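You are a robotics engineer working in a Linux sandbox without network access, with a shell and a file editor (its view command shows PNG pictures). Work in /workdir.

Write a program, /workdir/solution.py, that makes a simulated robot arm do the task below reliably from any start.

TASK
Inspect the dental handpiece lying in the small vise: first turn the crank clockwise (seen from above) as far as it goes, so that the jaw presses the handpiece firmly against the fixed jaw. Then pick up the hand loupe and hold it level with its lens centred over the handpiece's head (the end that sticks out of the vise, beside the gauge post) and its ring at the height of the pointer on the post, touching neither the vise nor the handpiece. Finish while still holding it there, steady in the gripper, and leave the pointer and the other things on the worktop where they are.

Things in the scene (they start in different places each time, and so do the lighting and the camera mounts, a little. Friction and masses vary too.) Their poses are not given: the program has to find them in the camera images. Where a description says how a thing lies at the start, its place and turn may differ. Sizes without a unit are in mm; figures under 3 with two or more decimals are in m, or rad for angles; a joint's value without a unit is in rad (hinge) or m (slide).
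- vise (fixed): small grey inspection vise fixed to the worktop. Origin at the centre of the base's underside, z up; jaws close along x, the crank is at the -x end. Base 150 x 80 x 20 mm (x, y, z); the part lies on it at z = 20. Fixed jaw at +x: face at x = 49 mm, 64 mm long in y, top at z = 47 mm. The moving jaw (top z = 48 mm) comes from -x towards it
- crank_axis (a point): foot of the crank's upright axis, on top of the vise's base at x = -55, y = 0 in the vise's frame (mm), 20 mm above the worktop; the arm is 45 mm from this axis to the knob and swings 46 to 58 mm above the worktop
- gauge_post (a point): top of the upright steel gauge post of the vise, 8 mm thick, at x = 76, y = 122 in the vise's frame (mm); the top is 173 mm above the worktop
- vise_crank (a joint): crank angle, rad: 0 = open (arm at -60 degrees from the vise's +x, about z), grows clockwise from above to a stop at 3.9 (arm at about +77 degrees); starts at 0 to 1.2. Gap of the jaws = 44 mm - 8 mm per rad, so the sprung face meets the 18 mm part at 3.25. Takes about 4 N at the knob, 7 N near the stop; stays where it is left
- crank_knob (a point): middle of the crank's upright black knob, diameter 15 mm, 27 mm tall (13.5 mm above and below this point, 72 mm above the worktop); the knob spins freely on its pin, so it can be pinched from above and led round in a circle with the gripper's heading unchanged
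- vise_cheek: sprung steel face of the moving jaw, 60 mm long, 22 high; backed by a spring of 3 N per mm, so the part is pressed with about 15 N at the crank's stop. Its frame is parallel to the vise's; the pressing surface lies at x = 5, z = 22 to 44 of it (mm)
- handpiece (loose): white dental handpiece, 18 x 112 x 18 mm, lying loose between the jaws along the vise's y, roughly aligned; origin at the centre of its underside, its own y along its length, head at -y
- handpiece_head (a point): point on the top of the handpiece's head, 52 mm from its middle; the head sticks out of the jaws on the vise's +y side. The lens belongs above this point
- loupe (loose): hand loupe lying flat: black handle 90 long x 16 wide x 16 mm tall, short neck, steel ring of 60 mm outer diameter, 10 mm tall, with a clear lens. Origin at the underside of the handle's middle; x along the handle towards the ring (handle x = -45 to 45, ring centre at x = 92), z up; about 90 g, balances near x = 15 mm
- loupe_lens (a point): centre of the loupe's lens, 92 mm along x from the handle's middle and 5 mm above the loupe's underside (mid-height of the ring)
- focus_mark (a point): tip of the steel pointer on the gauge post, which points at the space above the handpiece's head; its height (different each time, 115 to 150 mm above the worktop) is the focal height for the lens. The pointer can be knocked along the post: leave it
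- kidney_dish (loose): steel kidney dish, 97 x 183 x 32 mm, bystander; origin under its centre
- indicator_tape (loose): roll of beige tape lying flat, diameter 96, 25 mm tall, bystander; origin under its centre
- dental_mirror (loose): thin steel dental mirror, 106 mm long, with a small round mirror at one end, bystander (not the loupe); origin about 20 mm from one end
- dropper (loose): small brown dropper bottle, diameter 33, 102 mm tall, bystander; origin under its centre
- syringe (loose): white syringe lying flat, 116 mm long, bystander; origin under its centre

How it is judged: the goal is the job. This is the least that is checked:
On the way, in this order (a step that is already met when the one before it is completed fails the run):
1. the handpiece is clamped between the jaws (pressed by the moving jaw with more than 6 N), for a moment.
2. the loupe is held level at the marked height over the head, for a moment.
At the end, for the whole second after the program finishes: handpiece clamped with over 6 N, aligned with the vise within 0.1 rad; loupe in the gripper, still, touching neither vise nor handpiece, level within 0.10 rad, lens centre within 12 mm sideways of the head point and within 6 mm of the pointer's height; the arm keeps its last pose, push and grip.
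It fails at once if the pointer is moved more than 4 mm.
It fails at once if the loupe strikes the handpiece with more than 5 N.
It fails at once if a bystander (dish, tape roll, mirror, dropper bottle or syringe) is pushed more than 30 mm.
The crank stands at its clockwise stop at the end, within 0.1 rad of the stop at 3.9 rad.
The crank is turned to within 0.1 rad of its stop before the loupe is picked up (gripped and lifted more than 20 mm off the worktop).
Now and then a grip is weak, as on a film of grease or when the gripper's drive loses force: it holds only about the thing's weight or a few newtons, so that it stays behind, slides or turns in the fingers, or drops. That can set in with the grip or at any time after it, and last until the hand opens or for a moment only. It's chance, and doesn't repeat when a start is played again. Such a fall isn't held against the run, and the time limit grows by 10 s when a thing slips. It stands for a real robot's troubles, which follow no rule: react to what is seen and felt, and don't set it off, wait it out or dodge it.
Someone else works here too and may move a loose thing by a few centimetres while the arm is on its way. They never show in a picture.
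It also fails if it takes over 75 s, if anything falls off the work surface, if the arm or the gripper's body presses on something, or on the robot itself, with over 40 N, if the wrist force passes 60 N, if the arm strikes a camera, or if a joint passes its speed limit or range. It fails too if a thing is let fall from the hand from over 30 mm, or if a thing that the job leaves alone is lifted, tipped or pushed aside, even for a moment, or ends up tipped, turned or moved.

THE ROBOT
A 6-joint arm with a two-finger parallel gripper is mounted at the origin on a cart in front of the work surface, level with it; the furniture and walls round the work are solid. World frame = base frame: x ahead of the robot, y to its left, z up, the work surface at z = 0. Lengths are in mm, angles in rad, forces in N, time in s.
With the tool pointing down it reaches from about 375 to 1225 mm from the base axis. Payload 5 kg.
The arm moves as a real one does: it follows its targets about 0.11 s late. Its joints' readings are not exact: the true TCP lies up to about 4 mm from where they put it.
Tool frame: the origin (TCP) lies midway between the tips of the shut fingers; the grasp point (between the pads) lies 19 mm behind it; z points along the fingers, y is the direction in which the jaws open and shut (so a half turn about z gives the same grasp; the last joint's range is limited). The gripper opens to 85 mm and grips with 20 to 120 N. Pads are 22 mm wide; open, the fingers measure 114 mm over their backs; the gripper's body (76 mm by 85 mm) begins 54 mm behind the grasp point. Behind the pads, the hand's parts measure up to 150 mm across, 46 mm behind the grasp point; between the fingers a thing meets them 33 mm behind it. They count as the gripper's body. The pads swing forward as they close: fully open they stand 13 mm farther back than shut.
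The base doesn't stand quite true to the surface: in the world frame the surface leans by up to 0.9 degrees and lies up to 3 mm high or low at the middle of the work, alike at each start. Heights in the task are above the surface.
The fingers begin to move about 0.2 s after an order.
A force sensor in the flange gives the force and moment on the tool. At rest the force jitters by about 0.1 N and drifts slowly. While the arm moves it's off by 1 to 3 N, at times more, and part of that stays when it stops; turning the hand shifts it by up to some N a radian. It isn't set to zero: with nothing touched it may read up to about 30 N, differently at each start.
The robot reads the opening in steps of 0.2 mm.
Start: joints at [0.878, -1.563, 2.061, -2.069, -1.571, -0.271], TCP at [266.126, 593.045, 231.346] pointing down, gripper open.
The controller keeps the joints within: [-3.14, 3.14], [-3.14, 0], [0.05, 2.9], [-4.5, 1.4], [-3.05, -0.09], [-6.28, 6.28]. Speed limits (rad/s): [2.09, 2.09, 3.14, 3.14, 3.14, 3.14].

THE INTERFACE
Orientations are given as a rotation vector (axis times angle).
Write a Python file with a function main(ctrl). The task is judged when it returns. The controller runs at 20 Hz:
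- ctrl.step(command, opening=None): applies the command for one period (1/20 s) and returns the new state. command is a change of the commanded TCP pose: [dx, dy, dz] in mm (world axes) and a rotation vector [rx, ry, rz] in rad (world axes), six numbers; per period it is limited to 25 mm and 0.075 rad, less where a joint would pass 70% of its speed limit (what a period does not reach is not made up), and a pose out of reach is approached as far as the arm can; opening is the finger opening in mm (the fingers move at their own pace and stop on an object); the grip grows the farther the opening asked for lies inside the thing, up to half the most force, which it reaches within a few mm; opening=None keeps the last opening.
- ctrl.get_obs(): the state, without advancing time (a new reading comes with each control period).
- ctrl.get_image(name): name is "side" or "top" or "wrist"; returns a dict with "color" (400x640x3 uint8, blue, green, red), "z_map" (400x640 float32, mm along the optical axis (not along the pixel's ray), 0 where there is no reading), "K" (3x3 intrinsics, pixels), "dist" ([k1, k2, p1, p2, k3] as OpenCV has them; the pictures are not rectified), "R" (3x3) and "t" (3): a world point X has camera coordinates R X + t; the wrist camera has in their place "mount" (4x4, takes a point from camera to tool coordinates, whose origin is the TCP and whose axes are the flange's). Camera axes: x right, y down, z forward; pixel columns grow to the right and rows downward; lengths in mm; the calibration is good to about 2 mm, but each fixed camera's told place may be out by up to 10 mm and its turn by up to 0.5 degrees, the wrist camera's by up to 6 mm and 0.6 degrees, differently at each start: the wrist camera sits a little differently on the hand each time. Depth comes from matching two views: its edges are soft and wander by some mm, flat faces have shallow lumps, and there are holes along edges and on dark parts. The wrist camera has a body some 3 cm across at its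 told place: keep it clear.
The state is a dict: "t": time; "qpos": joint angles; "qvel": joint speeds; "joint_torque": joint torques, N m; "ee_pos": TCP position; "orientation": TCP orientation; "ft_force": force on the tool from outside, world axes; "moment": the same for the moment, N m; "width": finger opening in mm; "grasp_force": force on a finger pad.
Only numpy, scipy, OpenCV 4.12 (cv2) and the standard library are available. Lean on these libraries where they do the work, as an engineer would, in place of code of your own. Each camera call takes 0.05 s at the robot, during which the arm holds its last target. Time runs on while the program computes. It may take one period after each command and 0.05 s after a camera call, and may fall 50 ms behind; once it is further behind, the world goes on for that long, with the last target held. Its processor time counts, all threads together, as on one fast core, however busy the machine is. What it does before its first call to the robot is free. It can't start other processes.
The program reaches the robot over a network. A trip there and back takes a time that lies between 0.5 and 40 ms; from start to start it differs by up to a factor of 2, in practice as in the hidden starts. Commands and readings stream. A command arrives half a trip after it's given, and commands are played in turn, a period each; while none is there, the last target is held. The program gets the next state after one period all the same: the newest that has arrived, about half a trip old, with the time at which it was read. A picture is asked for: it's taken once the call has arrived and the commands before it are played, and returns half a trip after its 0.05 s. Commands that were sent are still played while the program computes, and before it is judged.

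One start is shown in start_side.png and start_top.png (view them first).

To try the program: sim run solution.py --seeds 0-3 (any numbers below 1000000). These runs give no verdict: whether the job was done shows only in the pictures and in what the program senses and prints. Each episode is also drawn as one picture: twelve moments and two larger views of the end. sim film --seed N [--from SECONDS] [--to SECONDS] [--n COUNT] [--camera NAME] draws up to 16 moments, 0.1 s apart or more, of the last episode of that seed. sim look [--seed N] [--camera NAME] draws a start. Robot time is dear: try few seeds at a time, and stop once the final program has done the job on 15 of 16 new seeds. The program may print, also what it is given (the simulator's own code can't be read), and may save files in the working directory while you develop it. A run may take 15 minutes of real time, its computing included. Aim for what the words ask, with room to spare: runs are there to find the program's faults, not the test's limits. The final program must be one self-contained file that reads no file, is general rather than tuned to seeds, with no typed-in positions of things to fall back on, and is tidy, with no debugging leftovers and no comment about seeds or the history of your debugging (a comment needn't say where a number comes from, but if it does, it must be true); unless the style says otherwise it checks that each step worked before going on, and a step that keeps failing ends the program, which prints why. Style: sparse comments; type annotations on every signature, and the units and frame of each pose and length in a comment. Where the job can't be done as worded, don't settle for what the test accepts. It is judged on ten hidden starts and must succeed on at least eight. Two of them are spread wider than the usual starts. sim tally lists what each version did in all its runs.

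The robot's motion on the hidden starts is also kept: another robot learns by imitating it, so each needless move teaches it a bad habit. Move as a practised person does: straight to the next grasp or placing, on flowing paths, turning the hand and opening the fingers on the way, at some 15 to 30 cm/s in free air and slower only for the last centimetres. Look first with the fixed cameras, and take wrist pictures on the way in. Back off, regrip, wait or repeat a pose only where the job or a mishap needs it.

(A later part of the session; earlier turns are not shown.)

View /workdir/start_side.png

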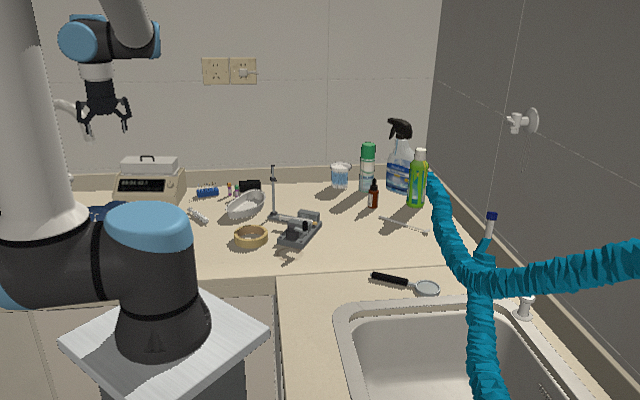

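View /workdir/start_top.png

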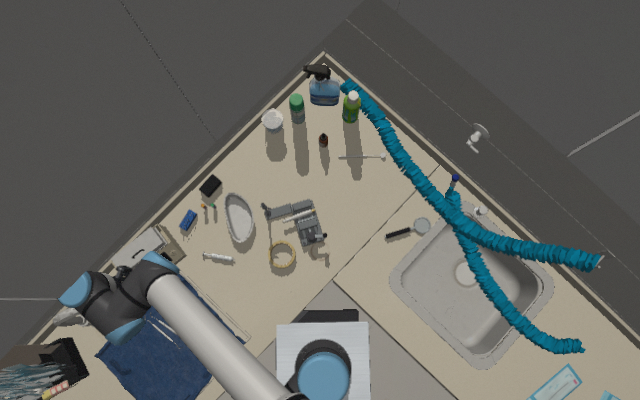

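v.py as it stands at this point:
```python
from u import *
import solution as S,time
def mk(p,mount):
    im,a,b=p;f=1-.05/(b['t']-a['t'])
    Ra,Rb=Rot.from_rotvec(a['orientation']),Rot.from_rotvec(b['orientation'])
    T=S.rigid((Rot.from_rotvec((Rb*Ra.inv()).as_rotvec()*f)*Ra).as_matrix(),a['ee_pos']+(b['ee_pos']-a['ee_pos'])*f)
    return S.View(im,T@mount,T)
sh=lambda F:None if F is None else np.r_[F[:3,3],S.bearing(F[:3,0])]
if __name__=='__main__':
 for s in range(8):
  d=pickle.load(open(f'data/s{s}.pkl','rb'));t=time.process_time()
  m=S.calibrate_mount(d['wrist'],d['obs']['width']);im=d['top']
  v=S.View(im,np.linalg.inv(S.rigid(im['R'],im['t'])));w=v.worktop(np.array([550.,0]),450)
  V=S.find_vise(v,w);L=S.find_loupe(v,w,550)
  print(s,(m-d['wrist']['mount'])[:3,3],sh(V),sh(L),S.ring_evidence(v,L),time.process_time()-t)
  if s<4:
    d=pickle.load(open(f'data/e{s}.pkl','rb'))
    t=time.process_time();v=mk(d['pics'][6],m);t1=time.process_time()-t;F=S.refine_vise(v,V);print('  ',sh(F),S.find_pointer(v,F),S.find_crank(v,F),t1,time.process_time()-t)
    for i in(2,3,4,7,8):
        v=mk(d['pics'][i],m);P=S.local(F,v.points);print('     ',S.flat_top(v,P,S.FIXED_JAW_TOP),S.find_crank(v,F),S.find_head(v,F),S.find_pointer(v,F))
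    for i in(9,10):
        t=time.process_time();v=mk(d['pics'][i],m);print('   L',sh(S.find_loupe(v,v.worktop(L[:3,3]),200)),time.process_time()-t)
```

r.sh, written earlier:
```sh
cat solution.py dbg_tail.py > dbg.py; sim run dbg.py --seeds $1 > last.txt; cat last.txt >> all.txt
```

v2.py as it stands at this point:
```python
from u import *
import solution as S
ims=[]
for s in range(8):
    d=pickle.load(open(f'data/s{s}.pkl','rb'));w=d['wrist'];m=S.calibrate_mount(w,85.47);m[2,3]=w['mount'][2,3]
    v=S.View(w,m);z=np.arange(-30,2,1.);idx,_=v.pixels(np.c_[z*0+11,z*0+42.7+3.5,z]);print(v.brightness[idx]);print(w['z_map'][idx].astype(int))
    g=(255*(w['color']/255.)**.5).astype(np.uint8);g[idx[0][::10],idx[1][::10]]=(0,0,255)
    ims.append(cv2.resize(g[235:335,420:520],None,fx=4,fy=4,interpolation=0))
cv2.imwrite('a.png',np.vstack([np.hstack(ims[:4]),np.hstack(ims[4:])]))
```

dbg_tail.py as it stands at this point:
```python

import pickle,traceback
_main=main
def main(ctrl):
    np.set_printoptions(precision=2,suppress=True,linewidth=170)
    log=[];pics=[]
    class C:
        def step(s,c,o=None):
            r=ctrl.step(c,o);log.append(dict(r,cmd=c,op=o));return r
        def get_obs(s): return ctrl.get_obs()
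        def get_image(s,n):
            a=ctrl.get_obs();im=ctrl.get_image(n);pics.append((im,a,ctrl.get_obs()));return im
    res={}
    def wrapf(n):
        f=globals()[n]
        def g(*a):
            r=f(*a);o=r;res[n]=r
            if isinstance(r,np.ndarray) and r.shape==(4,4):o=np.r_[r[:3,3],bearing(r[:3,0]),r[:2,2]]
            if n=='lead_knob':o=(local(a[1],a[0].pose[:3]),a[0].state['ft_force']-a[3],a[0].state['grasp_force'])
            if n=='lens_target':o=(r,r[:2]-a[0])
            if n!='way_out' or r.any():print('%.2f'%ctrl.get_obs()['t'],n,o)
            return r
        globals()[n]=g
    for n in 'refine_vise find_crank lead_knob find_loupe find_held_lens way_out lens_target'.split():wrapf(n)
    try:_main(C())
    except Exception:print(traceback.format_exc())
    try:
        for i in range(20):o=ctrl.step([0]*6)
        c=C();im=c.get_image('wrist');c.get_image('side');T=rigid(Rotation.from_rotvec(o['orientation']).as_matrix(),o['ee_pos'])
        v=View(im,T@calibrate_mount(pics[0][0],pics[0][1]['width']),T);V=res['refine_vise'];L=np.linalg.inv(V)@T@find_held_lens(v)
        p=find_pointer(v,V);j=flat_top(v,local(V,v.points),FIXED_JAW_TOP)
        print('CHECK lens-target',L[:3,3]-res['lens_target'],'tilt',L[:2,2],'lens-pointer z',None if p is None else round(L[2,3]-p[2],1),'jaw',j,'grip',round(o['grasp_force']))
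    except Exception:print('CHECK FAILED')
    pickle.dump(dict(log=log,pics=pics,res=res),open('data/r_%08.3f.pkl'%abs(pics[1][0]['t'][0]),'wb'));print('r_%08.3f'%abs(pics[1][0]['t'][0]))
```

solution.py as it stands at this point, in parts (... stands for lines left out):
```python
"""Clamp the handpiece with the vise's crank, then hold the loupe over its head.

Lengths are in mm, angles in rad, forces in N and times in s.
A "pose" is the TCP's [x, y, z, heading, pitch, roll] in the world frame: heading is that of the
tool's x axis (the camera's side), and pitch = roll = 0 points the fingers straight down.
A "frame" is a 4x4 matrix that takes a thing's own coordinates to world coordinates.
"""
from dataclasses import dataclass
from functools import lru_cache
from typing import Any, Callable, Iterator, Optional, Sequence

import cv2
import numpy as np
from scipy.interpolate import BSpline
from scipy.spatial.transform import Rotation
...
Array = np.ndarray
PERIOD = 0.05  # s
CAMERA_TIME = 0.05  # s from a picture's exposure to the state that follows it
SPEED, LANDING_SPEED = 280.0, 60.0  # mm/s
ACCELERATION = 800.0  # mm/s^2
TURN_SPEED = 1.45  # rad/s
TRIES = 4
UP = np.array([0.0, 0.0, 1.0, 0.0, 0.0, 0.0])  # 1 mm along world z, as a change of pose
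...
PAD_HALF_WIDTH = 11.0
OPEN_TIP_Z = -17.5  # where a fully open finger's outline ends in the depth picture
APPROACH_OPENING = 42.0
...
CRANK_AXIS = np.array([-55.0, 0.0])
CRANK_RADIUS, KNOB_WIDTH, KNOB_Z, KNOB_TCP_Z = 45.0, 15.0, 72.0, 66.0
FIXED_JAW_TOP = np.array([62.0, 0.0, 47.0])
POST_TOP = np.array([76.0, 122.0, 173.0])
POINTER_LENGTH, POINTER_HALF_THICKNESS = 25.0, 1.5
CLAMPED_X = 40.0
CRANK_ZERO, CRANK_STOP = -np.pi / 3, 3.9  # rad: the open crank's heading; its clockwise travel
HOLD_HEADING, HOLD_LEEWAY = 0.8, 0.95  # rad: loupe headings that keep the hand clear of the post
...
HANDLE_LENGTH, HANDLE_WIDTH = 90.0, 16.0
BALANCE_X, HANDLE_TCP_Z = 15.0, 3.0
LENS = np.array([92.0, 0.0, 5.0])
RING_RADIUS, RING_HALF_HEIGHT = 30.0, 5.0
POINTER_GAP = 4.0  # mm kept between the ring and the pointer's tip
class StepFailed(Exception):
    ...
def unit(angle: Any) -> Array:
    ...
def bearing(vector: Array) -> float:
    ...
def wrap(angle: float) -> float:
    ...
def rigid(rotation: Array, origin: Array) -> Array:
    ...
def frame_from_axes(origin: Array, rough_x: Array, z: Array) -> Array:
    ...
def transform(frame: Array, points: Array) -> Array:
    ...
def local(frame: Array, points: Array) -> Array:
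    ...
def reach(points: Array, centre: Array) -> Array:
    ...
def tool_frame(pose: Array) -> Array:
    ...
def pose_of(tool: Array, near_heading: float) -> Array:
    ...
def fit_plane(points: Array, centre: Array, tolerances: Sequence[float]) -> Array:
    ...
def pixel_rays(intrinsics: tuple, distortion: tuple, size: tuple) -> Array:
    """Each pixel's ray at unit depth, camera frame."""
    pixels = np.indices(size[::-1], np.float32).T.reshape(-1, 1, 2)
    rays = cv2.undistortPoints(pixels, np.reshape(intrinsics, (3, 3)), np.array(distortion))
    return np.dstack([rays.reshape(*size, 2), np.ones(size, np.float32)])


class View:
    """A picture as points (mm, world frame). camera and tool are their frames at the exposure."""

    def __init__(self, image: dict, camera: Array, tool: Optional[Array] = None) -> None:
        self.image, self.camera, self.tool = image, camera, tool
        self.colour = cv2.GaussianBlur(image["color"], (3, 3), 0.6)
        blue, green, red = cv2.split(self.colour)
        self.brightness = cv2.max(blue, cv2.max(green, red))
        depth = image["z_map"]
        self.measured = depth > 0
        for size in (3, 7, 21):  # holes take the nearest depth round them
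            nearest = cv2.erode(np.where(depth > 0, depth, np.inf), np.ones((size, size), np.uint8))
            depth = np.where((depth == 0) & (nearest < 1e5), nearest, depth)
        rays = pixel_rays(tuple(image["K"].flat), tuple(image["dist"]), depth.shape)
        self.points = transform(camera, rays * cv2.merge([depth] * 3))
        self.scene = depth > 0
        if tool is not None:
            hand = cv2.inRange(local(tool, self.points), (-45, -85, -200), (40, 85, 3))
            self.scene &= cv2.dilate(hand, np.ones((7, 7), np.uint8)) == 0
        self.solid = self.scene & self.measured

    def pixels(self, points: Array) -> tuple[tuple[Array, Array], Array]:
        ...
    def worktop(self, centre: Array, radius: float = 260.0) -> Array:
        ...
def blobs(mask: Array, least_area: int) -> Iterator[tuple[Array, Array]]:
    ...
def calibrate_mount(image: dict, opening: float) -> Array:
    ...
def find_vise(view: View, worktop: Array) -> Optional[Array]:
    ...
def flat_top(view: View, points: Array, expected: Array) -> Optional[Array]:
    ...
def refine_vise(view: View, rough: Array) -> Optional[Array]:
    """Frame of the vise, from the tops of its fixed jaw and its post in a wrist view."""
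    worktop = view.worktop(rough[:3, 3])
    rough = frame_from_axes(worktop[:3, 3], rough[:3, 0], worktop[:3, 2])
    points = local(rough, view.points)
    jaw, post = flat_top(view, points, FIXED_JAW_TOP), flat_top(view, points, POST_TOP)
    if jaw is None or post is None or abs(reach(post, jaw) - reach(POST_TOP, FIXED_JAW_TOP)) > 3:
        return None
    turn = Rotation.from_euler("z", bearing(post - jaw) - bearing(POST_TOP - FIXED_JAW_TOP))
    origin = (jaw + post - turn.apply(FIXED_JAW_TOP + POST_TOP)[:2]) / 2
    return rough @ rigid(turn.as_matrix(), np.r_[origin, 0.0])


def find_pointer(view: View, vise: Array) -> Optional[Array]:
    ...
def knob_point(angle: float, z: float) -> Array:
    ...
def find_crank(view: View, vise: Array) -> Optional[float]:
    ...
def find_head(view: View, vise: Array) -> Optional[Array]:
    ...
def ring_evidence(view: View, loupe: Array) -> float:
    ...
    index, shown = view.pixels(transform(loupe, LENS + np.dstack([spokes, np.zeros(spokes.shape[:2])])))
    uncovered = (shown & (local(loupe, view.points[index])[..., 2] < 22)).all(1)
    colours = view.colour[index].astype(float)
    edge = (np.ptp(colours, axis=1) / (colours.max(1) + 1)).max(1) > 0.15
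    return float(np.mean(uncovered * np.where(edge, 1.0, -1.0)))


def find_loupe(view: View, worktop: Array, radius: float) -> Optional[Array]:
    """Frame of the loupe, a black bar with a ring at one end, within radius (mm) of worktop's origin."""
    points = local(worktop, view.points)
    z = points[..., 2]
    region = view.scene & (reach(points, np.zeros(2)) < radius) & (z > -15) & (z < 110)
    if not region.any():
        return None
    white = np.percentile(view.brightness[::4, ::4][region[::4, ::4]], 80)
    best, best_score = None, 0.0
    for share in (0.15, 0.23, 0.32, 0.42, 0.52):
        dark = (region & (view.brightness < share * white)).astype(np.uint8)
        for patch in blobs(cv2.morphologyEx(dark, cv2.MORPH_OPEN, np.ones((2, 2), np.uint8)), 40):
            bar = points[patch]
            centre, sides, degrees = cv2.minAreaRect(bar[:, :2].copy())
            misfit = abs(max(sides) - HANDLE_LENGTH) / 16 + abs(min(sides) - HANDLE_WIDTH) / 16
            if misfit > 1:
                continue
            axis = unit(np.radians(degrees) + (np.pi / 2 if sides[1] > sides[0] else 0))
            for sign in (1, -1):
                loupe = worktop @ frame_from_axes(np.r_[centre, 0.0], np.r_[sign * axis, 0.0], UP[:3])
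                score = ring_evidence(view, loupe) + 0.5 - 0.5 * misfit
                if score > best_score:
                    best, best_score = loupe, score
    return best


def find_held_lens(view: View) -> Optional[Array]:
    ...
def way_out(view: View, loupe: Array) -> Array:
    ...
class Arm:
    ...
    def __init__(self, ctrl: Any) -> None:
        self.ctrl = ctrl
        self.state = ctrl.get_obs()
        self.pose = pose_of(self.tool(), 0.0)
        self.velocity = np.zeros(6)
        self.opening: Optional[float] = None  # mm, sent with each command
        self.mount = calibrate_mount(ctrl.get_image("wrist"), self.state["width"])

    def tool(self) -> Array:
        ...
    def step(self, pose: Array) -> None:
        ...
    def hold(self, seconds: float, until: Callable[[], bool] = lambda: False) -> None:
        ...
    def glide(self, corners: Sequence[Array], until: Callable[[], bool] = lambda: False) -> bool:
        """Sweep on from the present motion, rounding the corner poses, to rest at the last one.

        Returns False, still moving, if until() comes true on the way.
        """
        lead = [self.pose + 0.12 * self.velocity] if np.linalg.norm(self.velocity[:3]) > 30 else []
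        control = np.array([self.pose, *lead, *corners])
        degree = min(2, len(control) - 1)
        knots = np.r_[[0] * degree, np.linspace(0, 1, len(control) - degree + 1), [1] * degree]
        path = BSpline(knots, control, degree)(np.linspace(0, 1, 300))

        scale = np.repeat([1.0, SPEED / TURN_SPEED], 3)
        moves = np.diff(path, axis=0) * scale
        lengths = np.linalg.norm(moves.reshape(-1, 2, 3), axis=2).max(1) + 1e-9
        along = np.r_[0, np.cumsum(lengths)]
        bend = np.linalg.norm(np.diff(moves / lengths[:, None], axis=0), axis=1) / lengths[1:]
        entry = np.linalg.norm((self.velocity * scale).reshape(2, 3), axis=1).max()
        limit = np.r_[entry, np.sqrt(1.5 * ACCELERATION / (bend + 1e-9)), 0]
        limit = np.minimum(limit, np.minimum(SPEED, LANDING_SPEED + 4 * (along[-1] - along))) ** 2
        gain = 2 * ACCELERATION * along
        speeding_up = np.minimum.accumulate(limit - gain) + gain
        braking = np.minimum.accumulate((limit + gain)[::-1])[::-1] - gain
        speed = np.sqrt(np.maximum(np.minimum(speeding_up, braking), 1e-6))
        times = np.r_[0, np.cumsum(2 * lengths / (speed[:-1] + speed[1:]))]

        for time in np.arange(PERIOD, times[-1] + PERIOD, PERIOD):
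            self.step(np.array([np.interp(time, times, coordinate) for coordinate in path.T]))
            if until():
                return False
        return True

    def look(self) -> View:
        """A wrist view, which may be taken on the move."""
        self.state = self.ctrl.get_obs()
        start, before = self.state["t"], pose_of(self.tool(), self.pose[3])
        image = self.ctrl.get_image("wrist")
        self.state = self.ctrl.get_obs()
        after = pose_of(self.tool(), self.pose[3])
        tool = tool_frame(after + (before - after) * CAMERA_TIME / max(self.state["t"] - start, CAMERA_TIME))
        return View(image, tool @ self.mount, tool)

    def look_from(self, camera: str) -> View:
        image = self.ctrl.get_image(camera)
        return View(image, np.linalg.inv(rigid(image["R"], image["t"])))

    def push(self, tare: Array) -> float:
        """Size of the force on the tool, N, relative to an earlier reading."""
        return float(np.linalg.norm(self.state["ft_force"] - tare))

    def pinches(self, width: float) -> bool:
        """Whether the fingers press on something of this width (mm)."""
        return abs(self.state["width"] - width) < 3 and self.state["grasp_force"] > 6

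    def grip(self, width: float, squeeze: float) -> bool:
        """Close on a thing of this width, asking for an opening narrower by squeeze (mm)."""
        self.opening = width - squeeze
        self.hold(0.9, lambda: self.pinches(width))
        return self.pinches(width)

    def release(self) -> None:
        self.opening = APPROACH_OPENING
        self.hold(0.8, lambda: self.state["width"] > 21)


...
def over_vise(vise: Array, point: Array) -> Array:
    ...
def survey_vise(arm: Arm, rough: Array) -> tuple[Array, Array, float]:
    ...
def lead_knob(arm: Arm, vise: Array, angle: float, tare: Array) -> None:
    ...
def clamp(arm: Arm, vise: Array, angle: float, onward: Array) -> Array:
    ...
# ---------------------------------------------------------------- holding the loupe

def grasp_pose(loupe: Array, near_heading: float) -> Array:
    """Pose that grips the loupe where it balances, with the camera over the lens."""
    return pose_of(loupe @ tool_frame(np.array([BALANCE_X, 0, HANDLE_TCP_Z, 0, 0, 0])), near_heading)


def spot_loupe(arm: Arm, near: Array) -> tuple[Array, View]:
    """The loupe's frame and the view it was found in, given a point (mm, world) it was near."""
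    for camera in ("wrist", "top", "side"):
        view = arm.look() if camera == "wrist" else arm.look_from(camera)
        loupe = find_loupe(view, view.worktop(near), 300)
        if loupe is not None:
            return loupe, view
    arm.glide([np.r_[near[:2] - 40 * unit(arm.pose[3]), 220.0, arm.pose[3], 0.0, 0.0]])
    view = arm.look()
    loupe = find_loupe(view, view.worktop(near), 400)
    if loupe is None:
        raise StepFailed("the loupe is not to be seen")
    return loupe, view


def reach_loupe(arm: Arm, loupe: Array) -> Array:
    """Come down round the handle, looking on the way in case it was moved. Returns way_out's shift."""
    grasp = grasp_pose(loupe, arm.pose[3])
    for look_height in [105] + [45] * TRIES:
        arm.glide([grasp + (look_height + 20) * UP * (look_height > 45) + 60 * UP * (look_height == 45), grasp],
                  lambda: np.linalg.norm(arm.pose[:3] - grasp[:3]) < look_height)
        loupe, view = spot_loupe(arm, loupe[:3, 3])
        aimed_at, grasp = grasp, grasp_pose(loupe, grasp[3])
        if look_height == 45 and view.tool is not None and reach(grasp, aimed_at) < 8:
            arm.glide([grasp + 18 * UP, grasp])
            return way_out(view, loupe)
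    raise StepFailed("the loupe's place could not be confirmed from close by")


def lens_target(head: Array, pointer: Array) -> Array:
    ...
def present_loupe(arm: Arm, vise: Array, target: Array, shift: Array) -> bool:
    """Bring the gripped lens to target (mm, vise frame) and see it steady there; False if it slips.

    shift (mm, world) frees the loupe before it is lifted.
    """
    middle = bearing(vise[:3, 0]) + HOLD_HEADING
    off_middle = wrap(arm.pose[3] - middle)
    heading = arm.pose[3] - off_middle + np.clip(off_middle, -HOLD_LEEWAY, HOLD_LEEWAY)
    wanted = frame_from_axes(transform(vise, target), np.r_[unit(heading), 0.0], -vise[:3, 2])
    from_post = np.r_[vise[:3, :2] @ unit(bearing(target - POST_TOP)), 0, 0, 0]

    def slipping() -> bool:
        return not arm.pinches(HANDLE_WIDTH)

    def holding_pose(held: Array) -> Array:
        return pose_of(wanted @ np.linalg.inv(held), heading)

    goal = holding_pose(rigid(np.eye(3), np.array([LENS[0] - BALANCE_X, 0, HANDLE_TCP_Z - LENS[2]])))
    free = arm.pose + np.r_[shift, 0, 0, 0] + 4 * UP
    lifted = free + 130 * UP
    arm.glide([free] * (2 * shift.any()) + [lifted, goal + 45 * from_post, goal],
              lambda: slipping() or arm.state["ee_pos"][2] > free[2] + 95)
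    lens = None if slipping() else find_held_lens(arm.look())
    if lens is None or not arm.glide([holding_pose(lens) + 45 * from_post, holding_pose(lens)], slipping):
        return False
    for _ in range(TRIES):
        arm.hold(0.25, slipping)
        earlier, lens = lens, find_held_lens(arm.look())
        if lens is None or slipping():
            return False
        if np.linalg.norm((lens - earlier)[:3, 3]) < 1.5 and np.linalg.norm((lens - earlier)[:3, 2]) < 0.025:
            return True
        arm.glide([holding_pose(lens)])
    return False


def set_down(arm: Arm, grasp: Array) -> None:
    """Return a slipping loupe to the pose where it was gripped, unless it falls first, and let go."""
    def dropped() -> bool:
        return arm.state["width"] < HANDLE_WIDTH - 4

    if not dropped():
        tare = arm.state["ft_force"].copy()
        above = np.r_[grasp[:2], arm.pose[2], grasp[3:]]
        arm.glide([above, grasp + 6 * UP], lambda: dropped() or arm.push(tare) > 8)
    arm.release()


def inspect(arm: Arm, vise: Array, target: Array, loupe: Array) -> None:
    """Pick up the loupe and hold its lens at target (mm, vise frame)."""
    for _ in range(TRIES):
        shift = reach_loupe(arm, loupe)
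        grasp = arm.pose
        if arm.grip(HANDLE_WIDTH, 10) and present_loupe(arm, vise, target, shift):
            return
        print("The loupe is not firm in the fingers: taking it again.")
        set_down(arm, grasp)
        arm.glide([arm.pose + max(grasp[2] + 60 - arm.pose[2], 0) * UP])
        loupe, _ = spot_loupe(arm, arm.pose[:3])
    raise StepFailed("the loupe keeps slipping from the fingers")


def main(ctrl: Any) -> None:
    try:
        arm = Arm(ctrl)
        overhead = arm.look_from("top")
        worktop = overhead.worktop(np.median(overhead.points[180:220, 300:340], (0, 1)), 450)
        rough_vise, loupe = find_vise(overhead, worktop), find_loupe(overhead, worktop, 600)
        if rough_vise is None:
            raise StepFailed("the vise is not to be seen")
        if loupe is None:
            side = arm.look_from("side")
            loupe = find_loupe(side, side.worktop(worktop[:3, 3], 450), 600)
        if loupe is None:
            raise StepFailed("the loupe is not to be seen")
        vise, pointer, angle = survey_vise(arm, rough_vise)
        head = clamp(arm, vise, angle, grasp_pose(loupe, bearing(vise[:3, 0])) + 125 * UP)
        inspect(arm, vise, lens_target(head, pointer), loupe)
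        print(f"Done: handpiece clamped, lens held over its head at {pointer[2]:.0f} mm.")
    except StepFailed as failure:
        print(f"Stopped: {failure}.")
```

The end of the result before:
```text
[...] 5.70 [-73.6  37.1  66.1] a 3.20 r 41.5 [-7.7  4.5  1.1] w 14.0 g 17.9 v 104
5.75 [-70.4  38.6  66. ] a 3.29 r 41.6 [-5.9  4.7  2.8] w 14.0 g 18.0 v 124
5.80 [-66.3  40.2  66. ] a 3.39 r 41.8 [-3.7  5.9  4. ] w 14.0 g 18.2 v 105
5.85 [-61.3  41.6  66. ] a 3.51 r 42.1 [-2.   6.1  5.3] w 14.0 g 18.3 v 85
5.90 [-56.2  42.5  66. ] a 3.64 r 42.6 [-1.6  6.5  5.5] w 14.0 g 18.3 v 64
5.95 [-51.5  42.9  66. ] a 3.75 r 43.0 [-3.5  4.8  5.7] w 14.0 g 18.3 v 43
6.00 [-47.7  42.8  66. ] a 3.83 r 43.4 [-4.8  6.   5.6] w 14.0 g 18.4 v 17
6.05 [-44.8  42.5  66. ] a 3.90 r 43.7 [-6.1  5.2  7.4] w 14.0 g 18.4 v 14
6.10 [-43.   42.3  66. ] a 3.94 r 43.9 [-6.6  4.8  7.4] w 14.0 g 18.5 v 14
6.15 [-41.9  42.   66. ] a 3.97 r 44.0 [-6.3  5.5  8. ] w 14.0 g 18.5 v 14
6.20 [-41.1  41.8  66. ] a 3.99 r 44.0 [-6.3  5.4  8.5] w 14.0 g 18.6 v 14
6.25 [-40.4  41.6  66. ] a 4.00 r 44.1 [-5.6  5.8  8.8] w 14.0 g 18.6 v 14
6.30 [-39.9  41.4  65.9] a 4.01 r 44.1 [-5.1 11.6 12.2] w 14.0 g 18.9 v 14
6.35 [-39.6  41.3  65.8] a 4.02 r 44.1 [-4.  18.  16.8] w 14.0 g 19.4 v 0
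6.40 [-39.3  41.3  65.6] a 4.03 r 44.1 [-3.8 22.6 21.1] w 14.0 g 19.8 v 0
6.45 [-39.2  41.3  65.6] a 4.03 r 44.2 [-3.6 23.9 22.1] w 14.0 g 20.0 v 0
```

```bash
cd /workdir; cat > ed.py <<'E'
import re
s=open('solution.py').read()
def rep(a,b):
    global s
    assert s.count(a)==1,(s.count(a),a);s=s.replace(a,b)
def fn(name,new):
    global s
    m=re.search(r'^def %s\(.*?(?=\n\n\n|\Z)'%name,s,re.S|re.M);s=s[:m.start()]+new.strip('\n')+s[m.end():]
def save(): open('solution.py','w').write(s.rstrip('\n')+'\n')
E
python3 - <<'E'
from ed import *
rep("from dataclasses import dataclass\n","")
rep("tool: Optional[Array] = None) -> None:","tool: Optional[Array] = None, opening: float = 0.0) -> None:")
rep('''camera and tool are their frames at the exposure."""''','''camera and tool are frames; opening is in mm."""''')
rep('''            hand = cv2.inRange(local(tool, self.points), (-45, -85, -200), (40, 85, 3))
''','''            near = local(tool, self.points)
            gap = cv2.inRange(near, (-20, 6 - opening / 2, -25), (20, opening / 2 - 6, 3))
            hand = cv2.inRange(near, (-45, -85, -200), (40, 85, 3)) & ~gap
''')
rep("(-20, 6 - opening / 2, -25), (20, opening / 2 - 6, 3)","(-20.0, 6 - opening / 2, -25.0), (20.0, opening / 2 - 6, 3.0)")
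rep("return View(image, tool @ self.mount, tool)",'return View(image, tool @ self.mount, tool, self.state["width"])')
fn('find_loupe','''
def stands_out(view: View, loupe: Array, shade: float) -> bool:
    """Whether the ground on both sides of this loupe frame's handle is low and lighter than shade."""
    flanks = np.array([[[x, y, 6.0] for x in np.linspace(-30, 40, 12)] for y in (-17, 17)])
    index, shown = view.pixels(transform(loupe, flanks))
    clear = shown & (view.brightness[index] > 1.4 * shade) & (local(loupe, view.points[index])[..., 2] < 20)
    return bool(clear.mean(1).min() > 0.45)


def handle_frame(bar: Array, centre: Array, axis: Array) -> Array:
    """Loupe-to-worktop matrix from the handle's points, middle (x, y) and direction: mm, worktop frame."""
    along, across = ((bar[:, :2] - centre) @ np.array([axis, [-axis[1], axis[0]]]).T).T
    ridge = np.abs(across) <= np.percentile(np.abs(across), 40)
    slope, top = np.polyfit(along[ridge], bar[ridge, 2], 1)
    if top < HANDLE_WIDTH + 3:
        slope, top = 0.0, HANDLE_WIDTH
    return frame_from_axes(np.r_[centre, top], np.r_[axis, slope], np.r_[-slope * axis, 1.0]) @ rigid(
        np.eye(3), -HANDLE_WIDTH * UP[:3])


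def find_loupe(view: View, worktop: Array, radius: float) -> Optional[Array]:
    """Frame of the loupe, a black bar with a ring at one end, within radius (mm) of worktop's origin."""
    points = local(worktop, view.points)
    z = points[..., 2]
    region = view.scene & (reach(points, np.zeros(2)) < radius) & (z > -15) & (z < 110)
    white = np.percentile(view.brightness[::4, ::4][region[::4, ::4]], 80)
    shortest = 75 if view.tool is None else 50  # mm; the fingers may hide the handle's butt
    best, best_score = None, 0.0
    for share in (0.15, 0.23, 0.32, 0.42, 0.52):
        dark = (region & (view.brightness < share * white)).astype(np.uint8)
        for patch in blobs(cv2.morphologyEx(dark, cv2.MORPH_OPEN, np.ones((3, 3), np.uint8)), 40):
            bar = points[patch]
            centre, sides, degrees = cv2.minAreaRect(bar[:, :2].copy())
            width, length = sorted(sides)
            if not (shortest < length < 106 and 7 < width < 28):
                continue
            misfit = abs(length - HANDLE_LENGTH) / 70 + abs(width - HANDLE_WIDTH) / 35
            hidden = HANDLE_LENGTH - length if length < 82 else 0.0
            for axis in unit(np.radians(degrees + 90 * (sides[1] > sides[0]) + np.array([0, 180]))):
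                loupe = worktop @ handle_frame(bar, centre - axis * hidden / 2, axis)
                score = ring_evidence(view, loupe) + 0.25 - misfit
                if score > best_score and stands_out(view, loupe, np.median(view.brightness[patch])):
                    best, best_score = loupe, score
    return best
''')
rep('''    def grip(self, width: float, squeeze: float) -> bool:
        """Close on a thing of this width, asking for an opening narrower by squeeze (mm)."""
        self.opening = width - squeeze
        self.hold(0.9, lambda: self.pinches(width))
        return self.pinches(width)
''','''    def grip(self, corners: Sequence[Array], width: float, squeeze: float) -> bool:
        """Come down past the corner poses and close on a thing of this width, less squeeze (mm)."""
        self.glide(corners, lambda: np.linalg.norm((self.pose - corners[-1])[:3]) < 8)
        self.opening = width - squeeze  # the fingers are slow to start
        self.glide(corners[-1:])
        self.hold(0.1)
        self.tare = self.state["ft_force"]
        self.hold(0.8, lambda: self.pinches(width))
        return self.pinches(width)
''')
rep('''    def push(self, tare: Array) -> float:
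        """Size of the force on the tool, N, relative to an earlier reading."""
        return float(np.linalg.norm(self.state["ft_force"] - tare))
''','''    def force(self) -> Array:
        """Force on the tool since the last grip: N, world axes."""
        return self.state["ft_force"] - self.tare
''')
rep("        self.velocity = np.zeros(6)\n",'        self.velocity = np.zeros(6)\n        self.tare = self.state["ft_force"]\n')
rep('''        lead = [self.pose + 0.12 * self.velocity] if np.linalg.norm(self.velocity[:3]) > 30 else []
''','''        pace = np.linalg.norm(self.velocity[:3])
        room = np.linalg.norm((corners[0] - self.pose)[:3])
        lead = [self.pose + min(0.12, 0.5 * room / pace) * self.velocity] if pace > 30 else []
''')
fn('lead_knob','''
def lead_knob(arm: Arm, vise: Array, angle: float) -> None:
    """Lead the pinched knob from this crank angle (rad) until it stops or is lost, yielding radially."""
    stiffness = 9.0  # N/mm of the hand, sideways
    gives = [np.zeros(3)] * 3  # shift of the circle in each period: mm, vise frame
    rate = 0.0  # rad/s
    while angle < CRANK_STOP + 0.3 and arm.state["grasp_force"] > 1 and np.linalg.norm(arm.force()) < 40:
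        force = vise[:3, :3].T @ arm.force()
        outward = np.r_[unit(bearing(local(vise, arm.state["ee_pos"])[:2] - CRANK_AXIS)), 0.0]
        radial, drag = force @ outward, np.cross(outward, force)[2]
        if angle > CRANK_STOP - 0.05 and drag > 11:
            break
        not_yet_felt = (gives[-1] - gives[-3]) @ outward
        gives.append(gives[-1] + 0.45 * (radial / stiffness - not_yet_felt) * outward)
        braking = np.sqrt(0.3 ** 2 + 13 * max(CRANK_STOP - 0.08 - angle, 0))
        rate = min(rate + 0.5, braking, float(np.interp(abs(radial), [12, 26], [2.5, 0.4])))
        angle += rate * PERIOD
        arm.step(over_vise(vise, knob_point(angle, KNOB_TCP_Z) + gives[-1]))
    arm.step(np.r_[arm.state["ee_pos"][:2], arm.pose[2:]])  # stop pushing where the hand is now
''')
fn('clamp','''
def check_vise(arm: Arm, vise: Array) -> tuple[Array, Optional[float], Optional[Array]]:
    """Look again: the vise's frame set right by its fixed jaw, the crank angle and find_head's point."""
    view = arm.look()
    jaw = flat_top(view, local(vise, view.points), FIXED_JAW_TOP)
    if jaw is not None and reach(jaw, FIXED_JAW_TOP) < 5:
        vise = vise @ rigid(np.eye(3), np.r_[jaw - FIXED_JAW_TOP[:2], 0.0])
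    return vise, find_crank(view, vise), find_head(view, vise)


def clamp(arm: Arm, vise: Array, angle: float, onward: Array) -> tuple[Array, Array]:
    """Turn the crank from this angle (rad) to its stop and set off for the onward pose.

    Returns the vise's frame and the head point (x, y: mm, vise frame) as last seen.
    """
    at_stop = CRANK_STOP - 0.06
    for _ in range(TRIES):
        knob = over_vise(vise, knob_point(angle, KNOB_TCP_Z))
        if arm.grip([knob + 55 * UP, knob + 20 * UP, knob], KNOB_WIDTH, 1.3):
            lead_knob(arm, vise, angle)
        arm.release()
        arm.glide([arm.pose + 30 * UP, arm.pose + 70 * UP, onward], lambda: arm.pose[2] > knob[2] + 30)
        vise, angle, head = check_vise(arm, vise)
        if angle is None or (angle > at_stop and head is None):
            arm.glide([over_vise(vise, [-55, 0, 170])])
            vise, angle, head = check_vise(arm, vise)
        if angle is None:
            raise StepFailed("the crank's knob is not to be seen")
        if angle > at_stop:
            if head is None:
                raise StepFailed("the handpiece does not lie squarely in the jaws")
            return vise, head
        print(f"The crank stands at {angle:.2f} rad, short of its stop: taking the knob again.")
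    raise StepFailed("the crank could not be turned to its stop")
''')
fn('spot_loupe','''
def spot_loupe(arm: Arm, near: Array) -> tuple[Optional[Array], View]:
    """The frame of the loupe if it shows round a point (mm, world), and the wrist view taken for it."""
    view = arm.look()
    return find_loupe(view, view.worktop(near), 250), view


def search_loupe(arm: Arm, near: Array) -> Array:
    """Rise over a point (mm, world) for a wider view, and return the loupe's frame."""
    for attempt in range(TRIES):
        aside = 50 * unit(arm.pose[3] + np.pi + 2.0 * attempt)
        arm.glide([arm.pose + 60 * UP * (attempt == 0), np.r_[near[:2] + aside, 230.0, arm.pose[3], 0.0, 0.0]])
        loupe, _ = spot_loupe(arm, near)
        if loupe is not None:
            return loupe
    raise StepFailed("the loupe is not to be seen")
''')
fn('reach_loupe','''
def reach_loupe(arm: Arm, loupe: Array) -> tuple[Array, Array]:
    """Get just above the handle, looking on the way in case it was moved.

    Returns the grasp pose and way_out's shift.
    """
    grasp = grasp_pose(loupe, arm.pose[3])
    for attempt in range(TRIES + 1):
        height, look_distance = (130, 100) if attempt == 0 else (65, 50)  # mm from the grasp
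        arm.glide([grasp + height * UP, grasp], lambda: np.linalg.norm((arm.pose - grasp)[:3]) < look_distance)
        loupe, view = spot_loupe(arm, grasp[:3])
        if loupe is not None:
            aimed_at, grasp = grasp, grasp_pose(loupe, grasp[3])
            if attempt > 0 and reach(grasp, aimed_at) < 8 and abs(grasp[3] - aimed_at[3]) < 0.2:
                return grasp, way_out(view, loupe)
        elif attempt > 0:
            grasp = grasp_pose(search_loupe(arm, grasp[:3]), grasp[3])
    raise StepFailed("the loupe's place could not be confirmed from close by")
''')
fn('set_down','''
def set_down(arm: Arm, grasp: Array) -> None:
    """Return a slipping loupe to the pose where it was gripped, unless it falls first, and let go."""
    def dropped() -> bool:
        return arm.state["width"] < HANDLE_WIDTH - 3

    if not dropped() and arm.pose[2] > grasp[2] + 6:
        above = np.r_[grasp[:2], arm.pose[2], grasp[3:]]
        arm.glide([above, grasp + 6 * UP], lambda: dropped() or arm.force()[2] > 10)
    arm.release()
''')
fn('inspect','''
def inspect(arm: Arm, vise: Array, target: Array, loupe: Array) -> None:
    """Pick up the loupe and hold its lens at target (mm, vise frame)."""
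    for _ in range(TRIES):
        grasp, shift = reach_loupe(arm, loupe)
        if arm.grip([grasp + 22 * UP, grasp], HANDLE_WIDTH, 10) and present_loupe(arm, vise, target, shift):
            return
        print("The loupe is not firm in the fingers: taking it again.")
        set_down(arm, grasp)
        if arm.pose[2] < grasp[2] + 50:
            arm.glide([arm.pose + 50 * UP])
        loupe, _ = spot_loupe(arm, arm.pose[:3])
        if loupe is None:
            loupe = search_loupe(arm, arm.pose[:3])
    raise StepFailed("the loupe keeps slipping from the fingers")
''')
rep("        head = clamp(","        vise, head = clamp(")
rep("+ 125 * UP","+ 130 * UP")
save()
E
cat > v3.py <<'E'
from v import *
for s in range(8):
  d=pickle.load(open(f'data/s{s}.pkl','rb'));o=[]
  for n in('top','side'):
    im=d[n];v=S.View(im,np.linalg.inv(S.rigid(im['R'],im['t'])));w=v.worktop(np.array([550.,0]),450);L=S.find_loupe(v,w,600);o.append(sh(L))
    if L is not None:
        v.scene&=S.reach(v.points,L[:3,3])>70;o.append(sh(S.find_loupe(v,w,600)))
  print(s,*o)
E
python3 v3.py; sed -i "s/a\[0\].state\['ft_force'\]-a\[3\]/a[0].force()/; s/'jaw',j/'post',j/; s/FIXED_JAW_TOP)/POST_TOP)/; s/V=res\['refine_vise'\]/V=res['check_vise'][0]/; s/refine_vise find_crank/refine_vise check_vise find_crank/; s/if n!='way_out' or r.any()/if n=='check_vise':o=local(a[1],r[0][:3,3]),r[2]\n            &/" dbg_tail.py; sh r.sh 1,3-8; grep -v drawn last.txt
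```

```text
0 [ 600.584 -195.081    1.446   -2.048] None [ 588.346 -193.764  -10.802   -2.097] [768.487  -0.132  49.965   0.539]
1 [ 615.544 -242.412   -4.175   -2.9  ] None [ 629.851 -264.218   -9.544   -2.901] [651.513 -35.238  54.013   0.593]
2 [ 568.362 -199.704    5.931   -0.299] None [ 563.132 -194.803    4.182   -0.225] None
3 [ 578.937 -200.112    0.13     2.553] None [ 580.111 -191.744   -3.73     2.463] None
4 [ 567.878 -118.92   -10.646    2.834] [450.195 525.177  25.318   0.716] [ 335.053 -520.134   -3.938   -2.753] None
5 [ 440.799 -160.77    -5.429   -0.275] None [ 435.859 -160.694    5.817   -0.355] [825.498   8.48   68.534  -2.596]
6 [ 586.741 -249.359   -0.038   -1.014] None [488.841  92.985  57.588  -2.282] None
7 [ 499.591 -178.172   -0.683    0.686] None [ 493.341 -167.704   -0.561    0.692] None
seed 1: ran (14.88 s, 0.17 s of it while the program computed)
  peaks (forces smoothed over 0.04 s; joint_speed as a share of its limit): {'wrist_N': 26.31, 'joint_speed': 0.57}
  printed:
    0.31 find_loupe [ 615.49 -242.5    -4.23   -2.89    0.01   -0.01]
    2.83 refine_vise [652.53   7.84   1.2    0.36   0.01  -0.  ]
    2.83 find_crank 0.6393687273359561
    6.23 lead_knob (array([-42.31,  43.57,  65.98]), array([-21.31,  -0.94,  16.44]), 19.240466327173635)
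    6.91 find_crank 3.9077160079625477
    6.91 check_vise (array([ 0.67, -0.23,  0.  ]), array([39.62, 72.73]))
    6.91 lens_target (array([ 39.62,  72.73, 116.42]), array([0., 0.]))
    8.99 find_loupe [ 623.64 -263.46   -0.44   -2.91    0.      0.  ]
    9.47 find_loupe [ 623.58 -262.17   -0.6    -2.89    0.     -0.  ]
    10.99 find_held_lens [76.18  0.54 -2.24  0.    0.   -0.  ]
    12.43 find_held_lens [76.24  0.53 -2.2   0.    0.   -0.  ]
    Done: handpiece clamped, lens held over its head at 116 mm.
    13.57 find_held_lens [75.94  0.54 -2.18  0.    0.   -0.  ]
    CHECK lens-target [-0.02 -0.19 -0.13] tilt [-0. -0.] lens-pointer z -0.4 post None grip 60
    r_0024.409
seed 3: ran (14.35 s, 0.23 s of it while the program computed)
  peaks (forces smoothed over 0.04 s; joint_speed as a share of its limit): {'wrist_N': 33.08, 'joint_speed': 0.56}; upsets: ['loupe was moved 25 mm at 3.1 s']
  printed:
    0.32 find_loupe [ 579.2  -200.32    0.57    2.55    0.01    0.  ]
    2.64 refine_vise [594.5   68.05   3.4    0.06   0.01  -0.01]
    2.64 find_crank 0.8584339364516501
    6.04 lead_knob (array([-39.08,  40.88,  65.98]), array([-23.86,   2.09,  22.83]), 20.831182185793296)
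    6.72 find_crank 3.926469548524187
    6.72 check_vise (array([ 1.31, -2.31,  0.  ]), array([39.45, 72.28]))
    6.72 lens_target (array([ 39.45,  72.28, 119.44]), array([0., 0.]))
    8.51 find_loupe [ 564.34 -171.04    1.65    2.56    0.01    0.  ]
    8.99 find_loupe [ 564.51 -171.66    0.95    2.54    0.01    0.  ]
    10.53 find_held_lens [75.98  0.66 -2.02  0.    0.   -0.  ]
    11.81 find_held_lens [75.95  0.52 -2.02 -0.    0.    0.  ]
    Done: handpiece clamped, lens held over its head at 119 mm.
    12.97 find_held_lens [76.03  0.57 -2.02  0.    0.01 -0.  ]
    CHECK lens-target [-0.15  0.05 -0.07] tilt [-0.  0.] lens-pointer z 1.0 post None grip 59
    r_0014.688
seed 4: ran (14.92 s, 0.17 s of it while the program computed)
  peaks (forces smoothed over 0.04 s; joint_speed as a share of its limit): {'wrist_N': 25.25, 'joint_speed': 0.53}
  printed:
    0.30 find_loupe [ 571.99 -120.15  -11.31    2.83    0.01   -0.  ]
    2.83 refine_vise [617.06  14.94   2.01  -0.33   0.01  -0.01]
    2.83 find_crank 1.0271825182889807
    6.28 lead_knob (array([-43.83,  44.59,  65.98]), array([-16.45,  12.68,  16.65]), 18.505025510676205)
    6.96 find_crank 3.910354157518901
    6.96 check_vise (array([-0.21,  1.2 ,  0.  ]), array([40.16, 71.32]))
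    6.96 lens_target (array([ 40.16,  71.32, 134.75]), array([0., 0.]))
    9.08 find_loupe [ 581.53 -124.4     1.29    2.86    0.     -0.  ]
    9.61 find_loupe [ 581.23 -124.44    0.66    2.85    0.      0.  ]
    11.08 find_held_lens [75.99  0.39 -2.08  0.    0.   -0.  ]
    12.47 find_held_lens [75.88  0.58 -2.03  0.    0.   -0.  ]
    Done: handpiece clamped, lens held over its head at 135 mm.
    13.62 find_held_lens [75.76  0.64 -2.06  0.    0.   -0.  ]
    CHECK lens-target [ 0.22 -0.19 -0.08] tilt [ 0. -0.] lens-pointer z 0.7 post None grip 59
    r_0023.022
seed 5: ran (13.73 s, 0.23 s of it while the program computed)
  peaks (forces smoothed over 0.04 s; joint_speed as a share of its limit): {'wrist_N': 29.99, 'joint_speed': 0.29}
  printed:
    0.31 find_loupe [ 440.72 -160.94   -4.4    -0.29    0.01   -0.01]
    2.89 refine_vise [551.92 -38.1    2.94  -0.18   0.01  -0.  ]
    2.89 find_crank -0.0999040460317323
    6.49 lead_knob (array([-39.99,  43.19,  65.99]), array([-15.28,   9.08,  21.39]), 20.44258439724217)
    7.17 find_crank 3.9206982076107177
    7.17 check_vise (array([0.66, 0.05, 0.  ]), array([40.06, 71.98]))
    7.17 lens_target (array([ 40.06,  71.98, 150.84]), array([0., 0.]))
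    8.00 find_loupe [ 444.15 -161.96    2.     -0.28    0.01   -0.  ]
    8.43 find_loupe [ 442.79 -163.88    1.91   -0.28    0.01   -0.  ]
    9.97 find_held_lens [77.48  1.12 -2.32  0.    0.   -0.  ]
    11.20 find_held_lens [77.18  1.24 -2.28  0.    0.01 -0.  ]
    Done: handpiece clamped, lens held over its head at 151 mm.
    12.36 find_held_lens [77.27  1.29 -2.23  0.    0.01 -0.  ]
    CHECK lens-target [-0.28 -0.15 -0.17] tilt [0. 0.] lens-pointer z -0.2 post [ 74.85 121.38] grip 13
    r_0020.704
seed 6: ran (14.76 s, 0.21 s of it while the program computed)
  peaks (forces smoothed over 0.04 s; joint_speed as a share of its limit): {'wrist_N': 19.72, 'joint_speed': 0.27}
  printed:
    0.29 find_loupe [ 586.77 -249.78    0.3    -1.04    0.     -0.  ]
    2.36 refine_vise [531.22  99.43   3.19  -0.1    0.01  -0.01]
    2.36 find_crank 0.7696949805599634
    5.66 lead_knob (array([-41.56,  43.01,  65.98]), array([-15.32,   6.8 ,  12.95]), 18.015411528758705)
    6.33 find_crank 3.906064708978961
    6.33 check_vise (array([ 0.86, -0.47, -0.  ]), array([40.54, 74.19]))
    6.33 lens_target (array([ 40.54,  74.19, 119.59]), array([0., 0.]))
    7.95 find_loupe [ 586.07 -247.37    0.39   -1.02    0.01   -0.01]
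    8.42 find_loupe [ 585.54 -248.48    0.25   -1.02    0.01   -0.01]
    8.42 way_out [-16.99  30.26   0.34]
    10.34 find_held_lens [77.65  1.41 -1.84  0.    0.01 -0.  ]
    12.26 find_held_lens [77.74  1.45 -1.88  0.    0.   -0.  ]
    Done: handpiece clamped, lens held over its head at 120 mm.
    13.40 find_held_lens [77.69  1.55 -1.8   0.    0.01 -0.  ]
    CHECK lens-target [-0.06 -0.15 -0.12] tilt [0. 0.] lens-pointer z -0.2 post [ 72.69 122.19] grip 60
    r_0012.359
seed 7: ran (13.47 s, 0.17 s of it while the program computed)
  peaks (forces smoothed over 0.04 s; joint_speed as a share of its limit): {'wrist_N': 28.61, 'joint_speed': 0.52}
  printed:
    0.30 find_loupe [ 500.83 -178.09   -1.75    0.68   -0.     -0.01]
    2.73 refine_vise [557.95   2.3    2.87  -0.22   0.01  -0.  ]
    2.73 find_crank 0.9220688978776234
    6.23 lead_knob (array([-43.77,  44.88,  65.98]), array([-16.52,  12.14,  20.63]), 18.41321403393522)
    6.91 find_crank 3.930267033839535
    6.91 check_vise (array([ 0.06,  1.4 , -0.  ]), array([40.39, 76.58]))
    6.91 lens_target (array([ 39.6 ,  75.64, 131.97]), array([-0.79, -0.94]))
    7.88 find_loupe [ 494.92 -181.58    1.67    0.66    0.01    0.  ]
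    8.36 find_loupe [ 494.86 -183.1     1.      0.69    0.01    0.  ]
    9.88 find_held_lens [76.29  0.96 -1.94  0.    0.   -0.  ]
    11.02 find_held_lens [76.38  1.   -1.88 -0.    0.    0.  ]
    Done: handpiece clamped, lens held over its head at 132 mm.
    12.17 find_held_lens [76.34  0.96 -1.98 -0.    0.    0.  ]
    CHECK lens-target [-0.05  0.04 -0.05] tilt [-0. -0.] lens-pointer z 0.6 post None grip 59
    r_0004.485
seed 8: ran (14.6 s, 0.16 s of it while the program computed)
  peaks (forces smoothed over 0.04 s; joint_speed as a share of its limit): {'wrist_N': 31.12, 'joint_speed': 0.28}; upsets: ['loupe was moved 16 mm at 7.8 s']
  printed:
    0.31 find_loupe [ 515.4  -270.95   -0.38   -1.76    0.01   -0.01]
    2.44 refine_vise [547.84  95.34   3.3    0.23   0.01   0.  ]
    2.44 find_crank -0.021531911269549866
    5.94 lead_knob (array([-40.25,  44.77,  65.99]), array([-18.97,   0.4 ,  22.98]), 20.11434525833465)
    6.63 find_crank 3.8906316214203445
    6.63 check_vise (array([0.58, 0.4 , 0.  ]), array([40.09, 71.77]))
    6.63 lens_target (array([ 40.09,  71.77, 132.12]), array([0., 0.]))
    8.22 find_loupe [ 525.61 -257.01    0.42   -1.77    0.01   -0.  ]
    8.70 find_loupe [ 525.39 -257.15   -0.09   -1.77    0.01   -0.  ]
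    10.23 find_held_lens [75.01  1.34 -1.63 -0.    0.    0.  ]
    12.12 find_held_lens [75.35  1.38 -1.59  0.   -0.    0.  ]
    Done: handpiece clamped, lens held over its head at 132 mm.
    13.28 find_held_lens [75.29  1.51 -1.59 -0.    0.    0.  ]
    CHECK lens-target [ 0.2  -0.2  -0.12] tilt [ 0. -0.] lens-pointer z -0.4 post [ 75.94 121.66] grip 59
    r_0014.617
7 run
```

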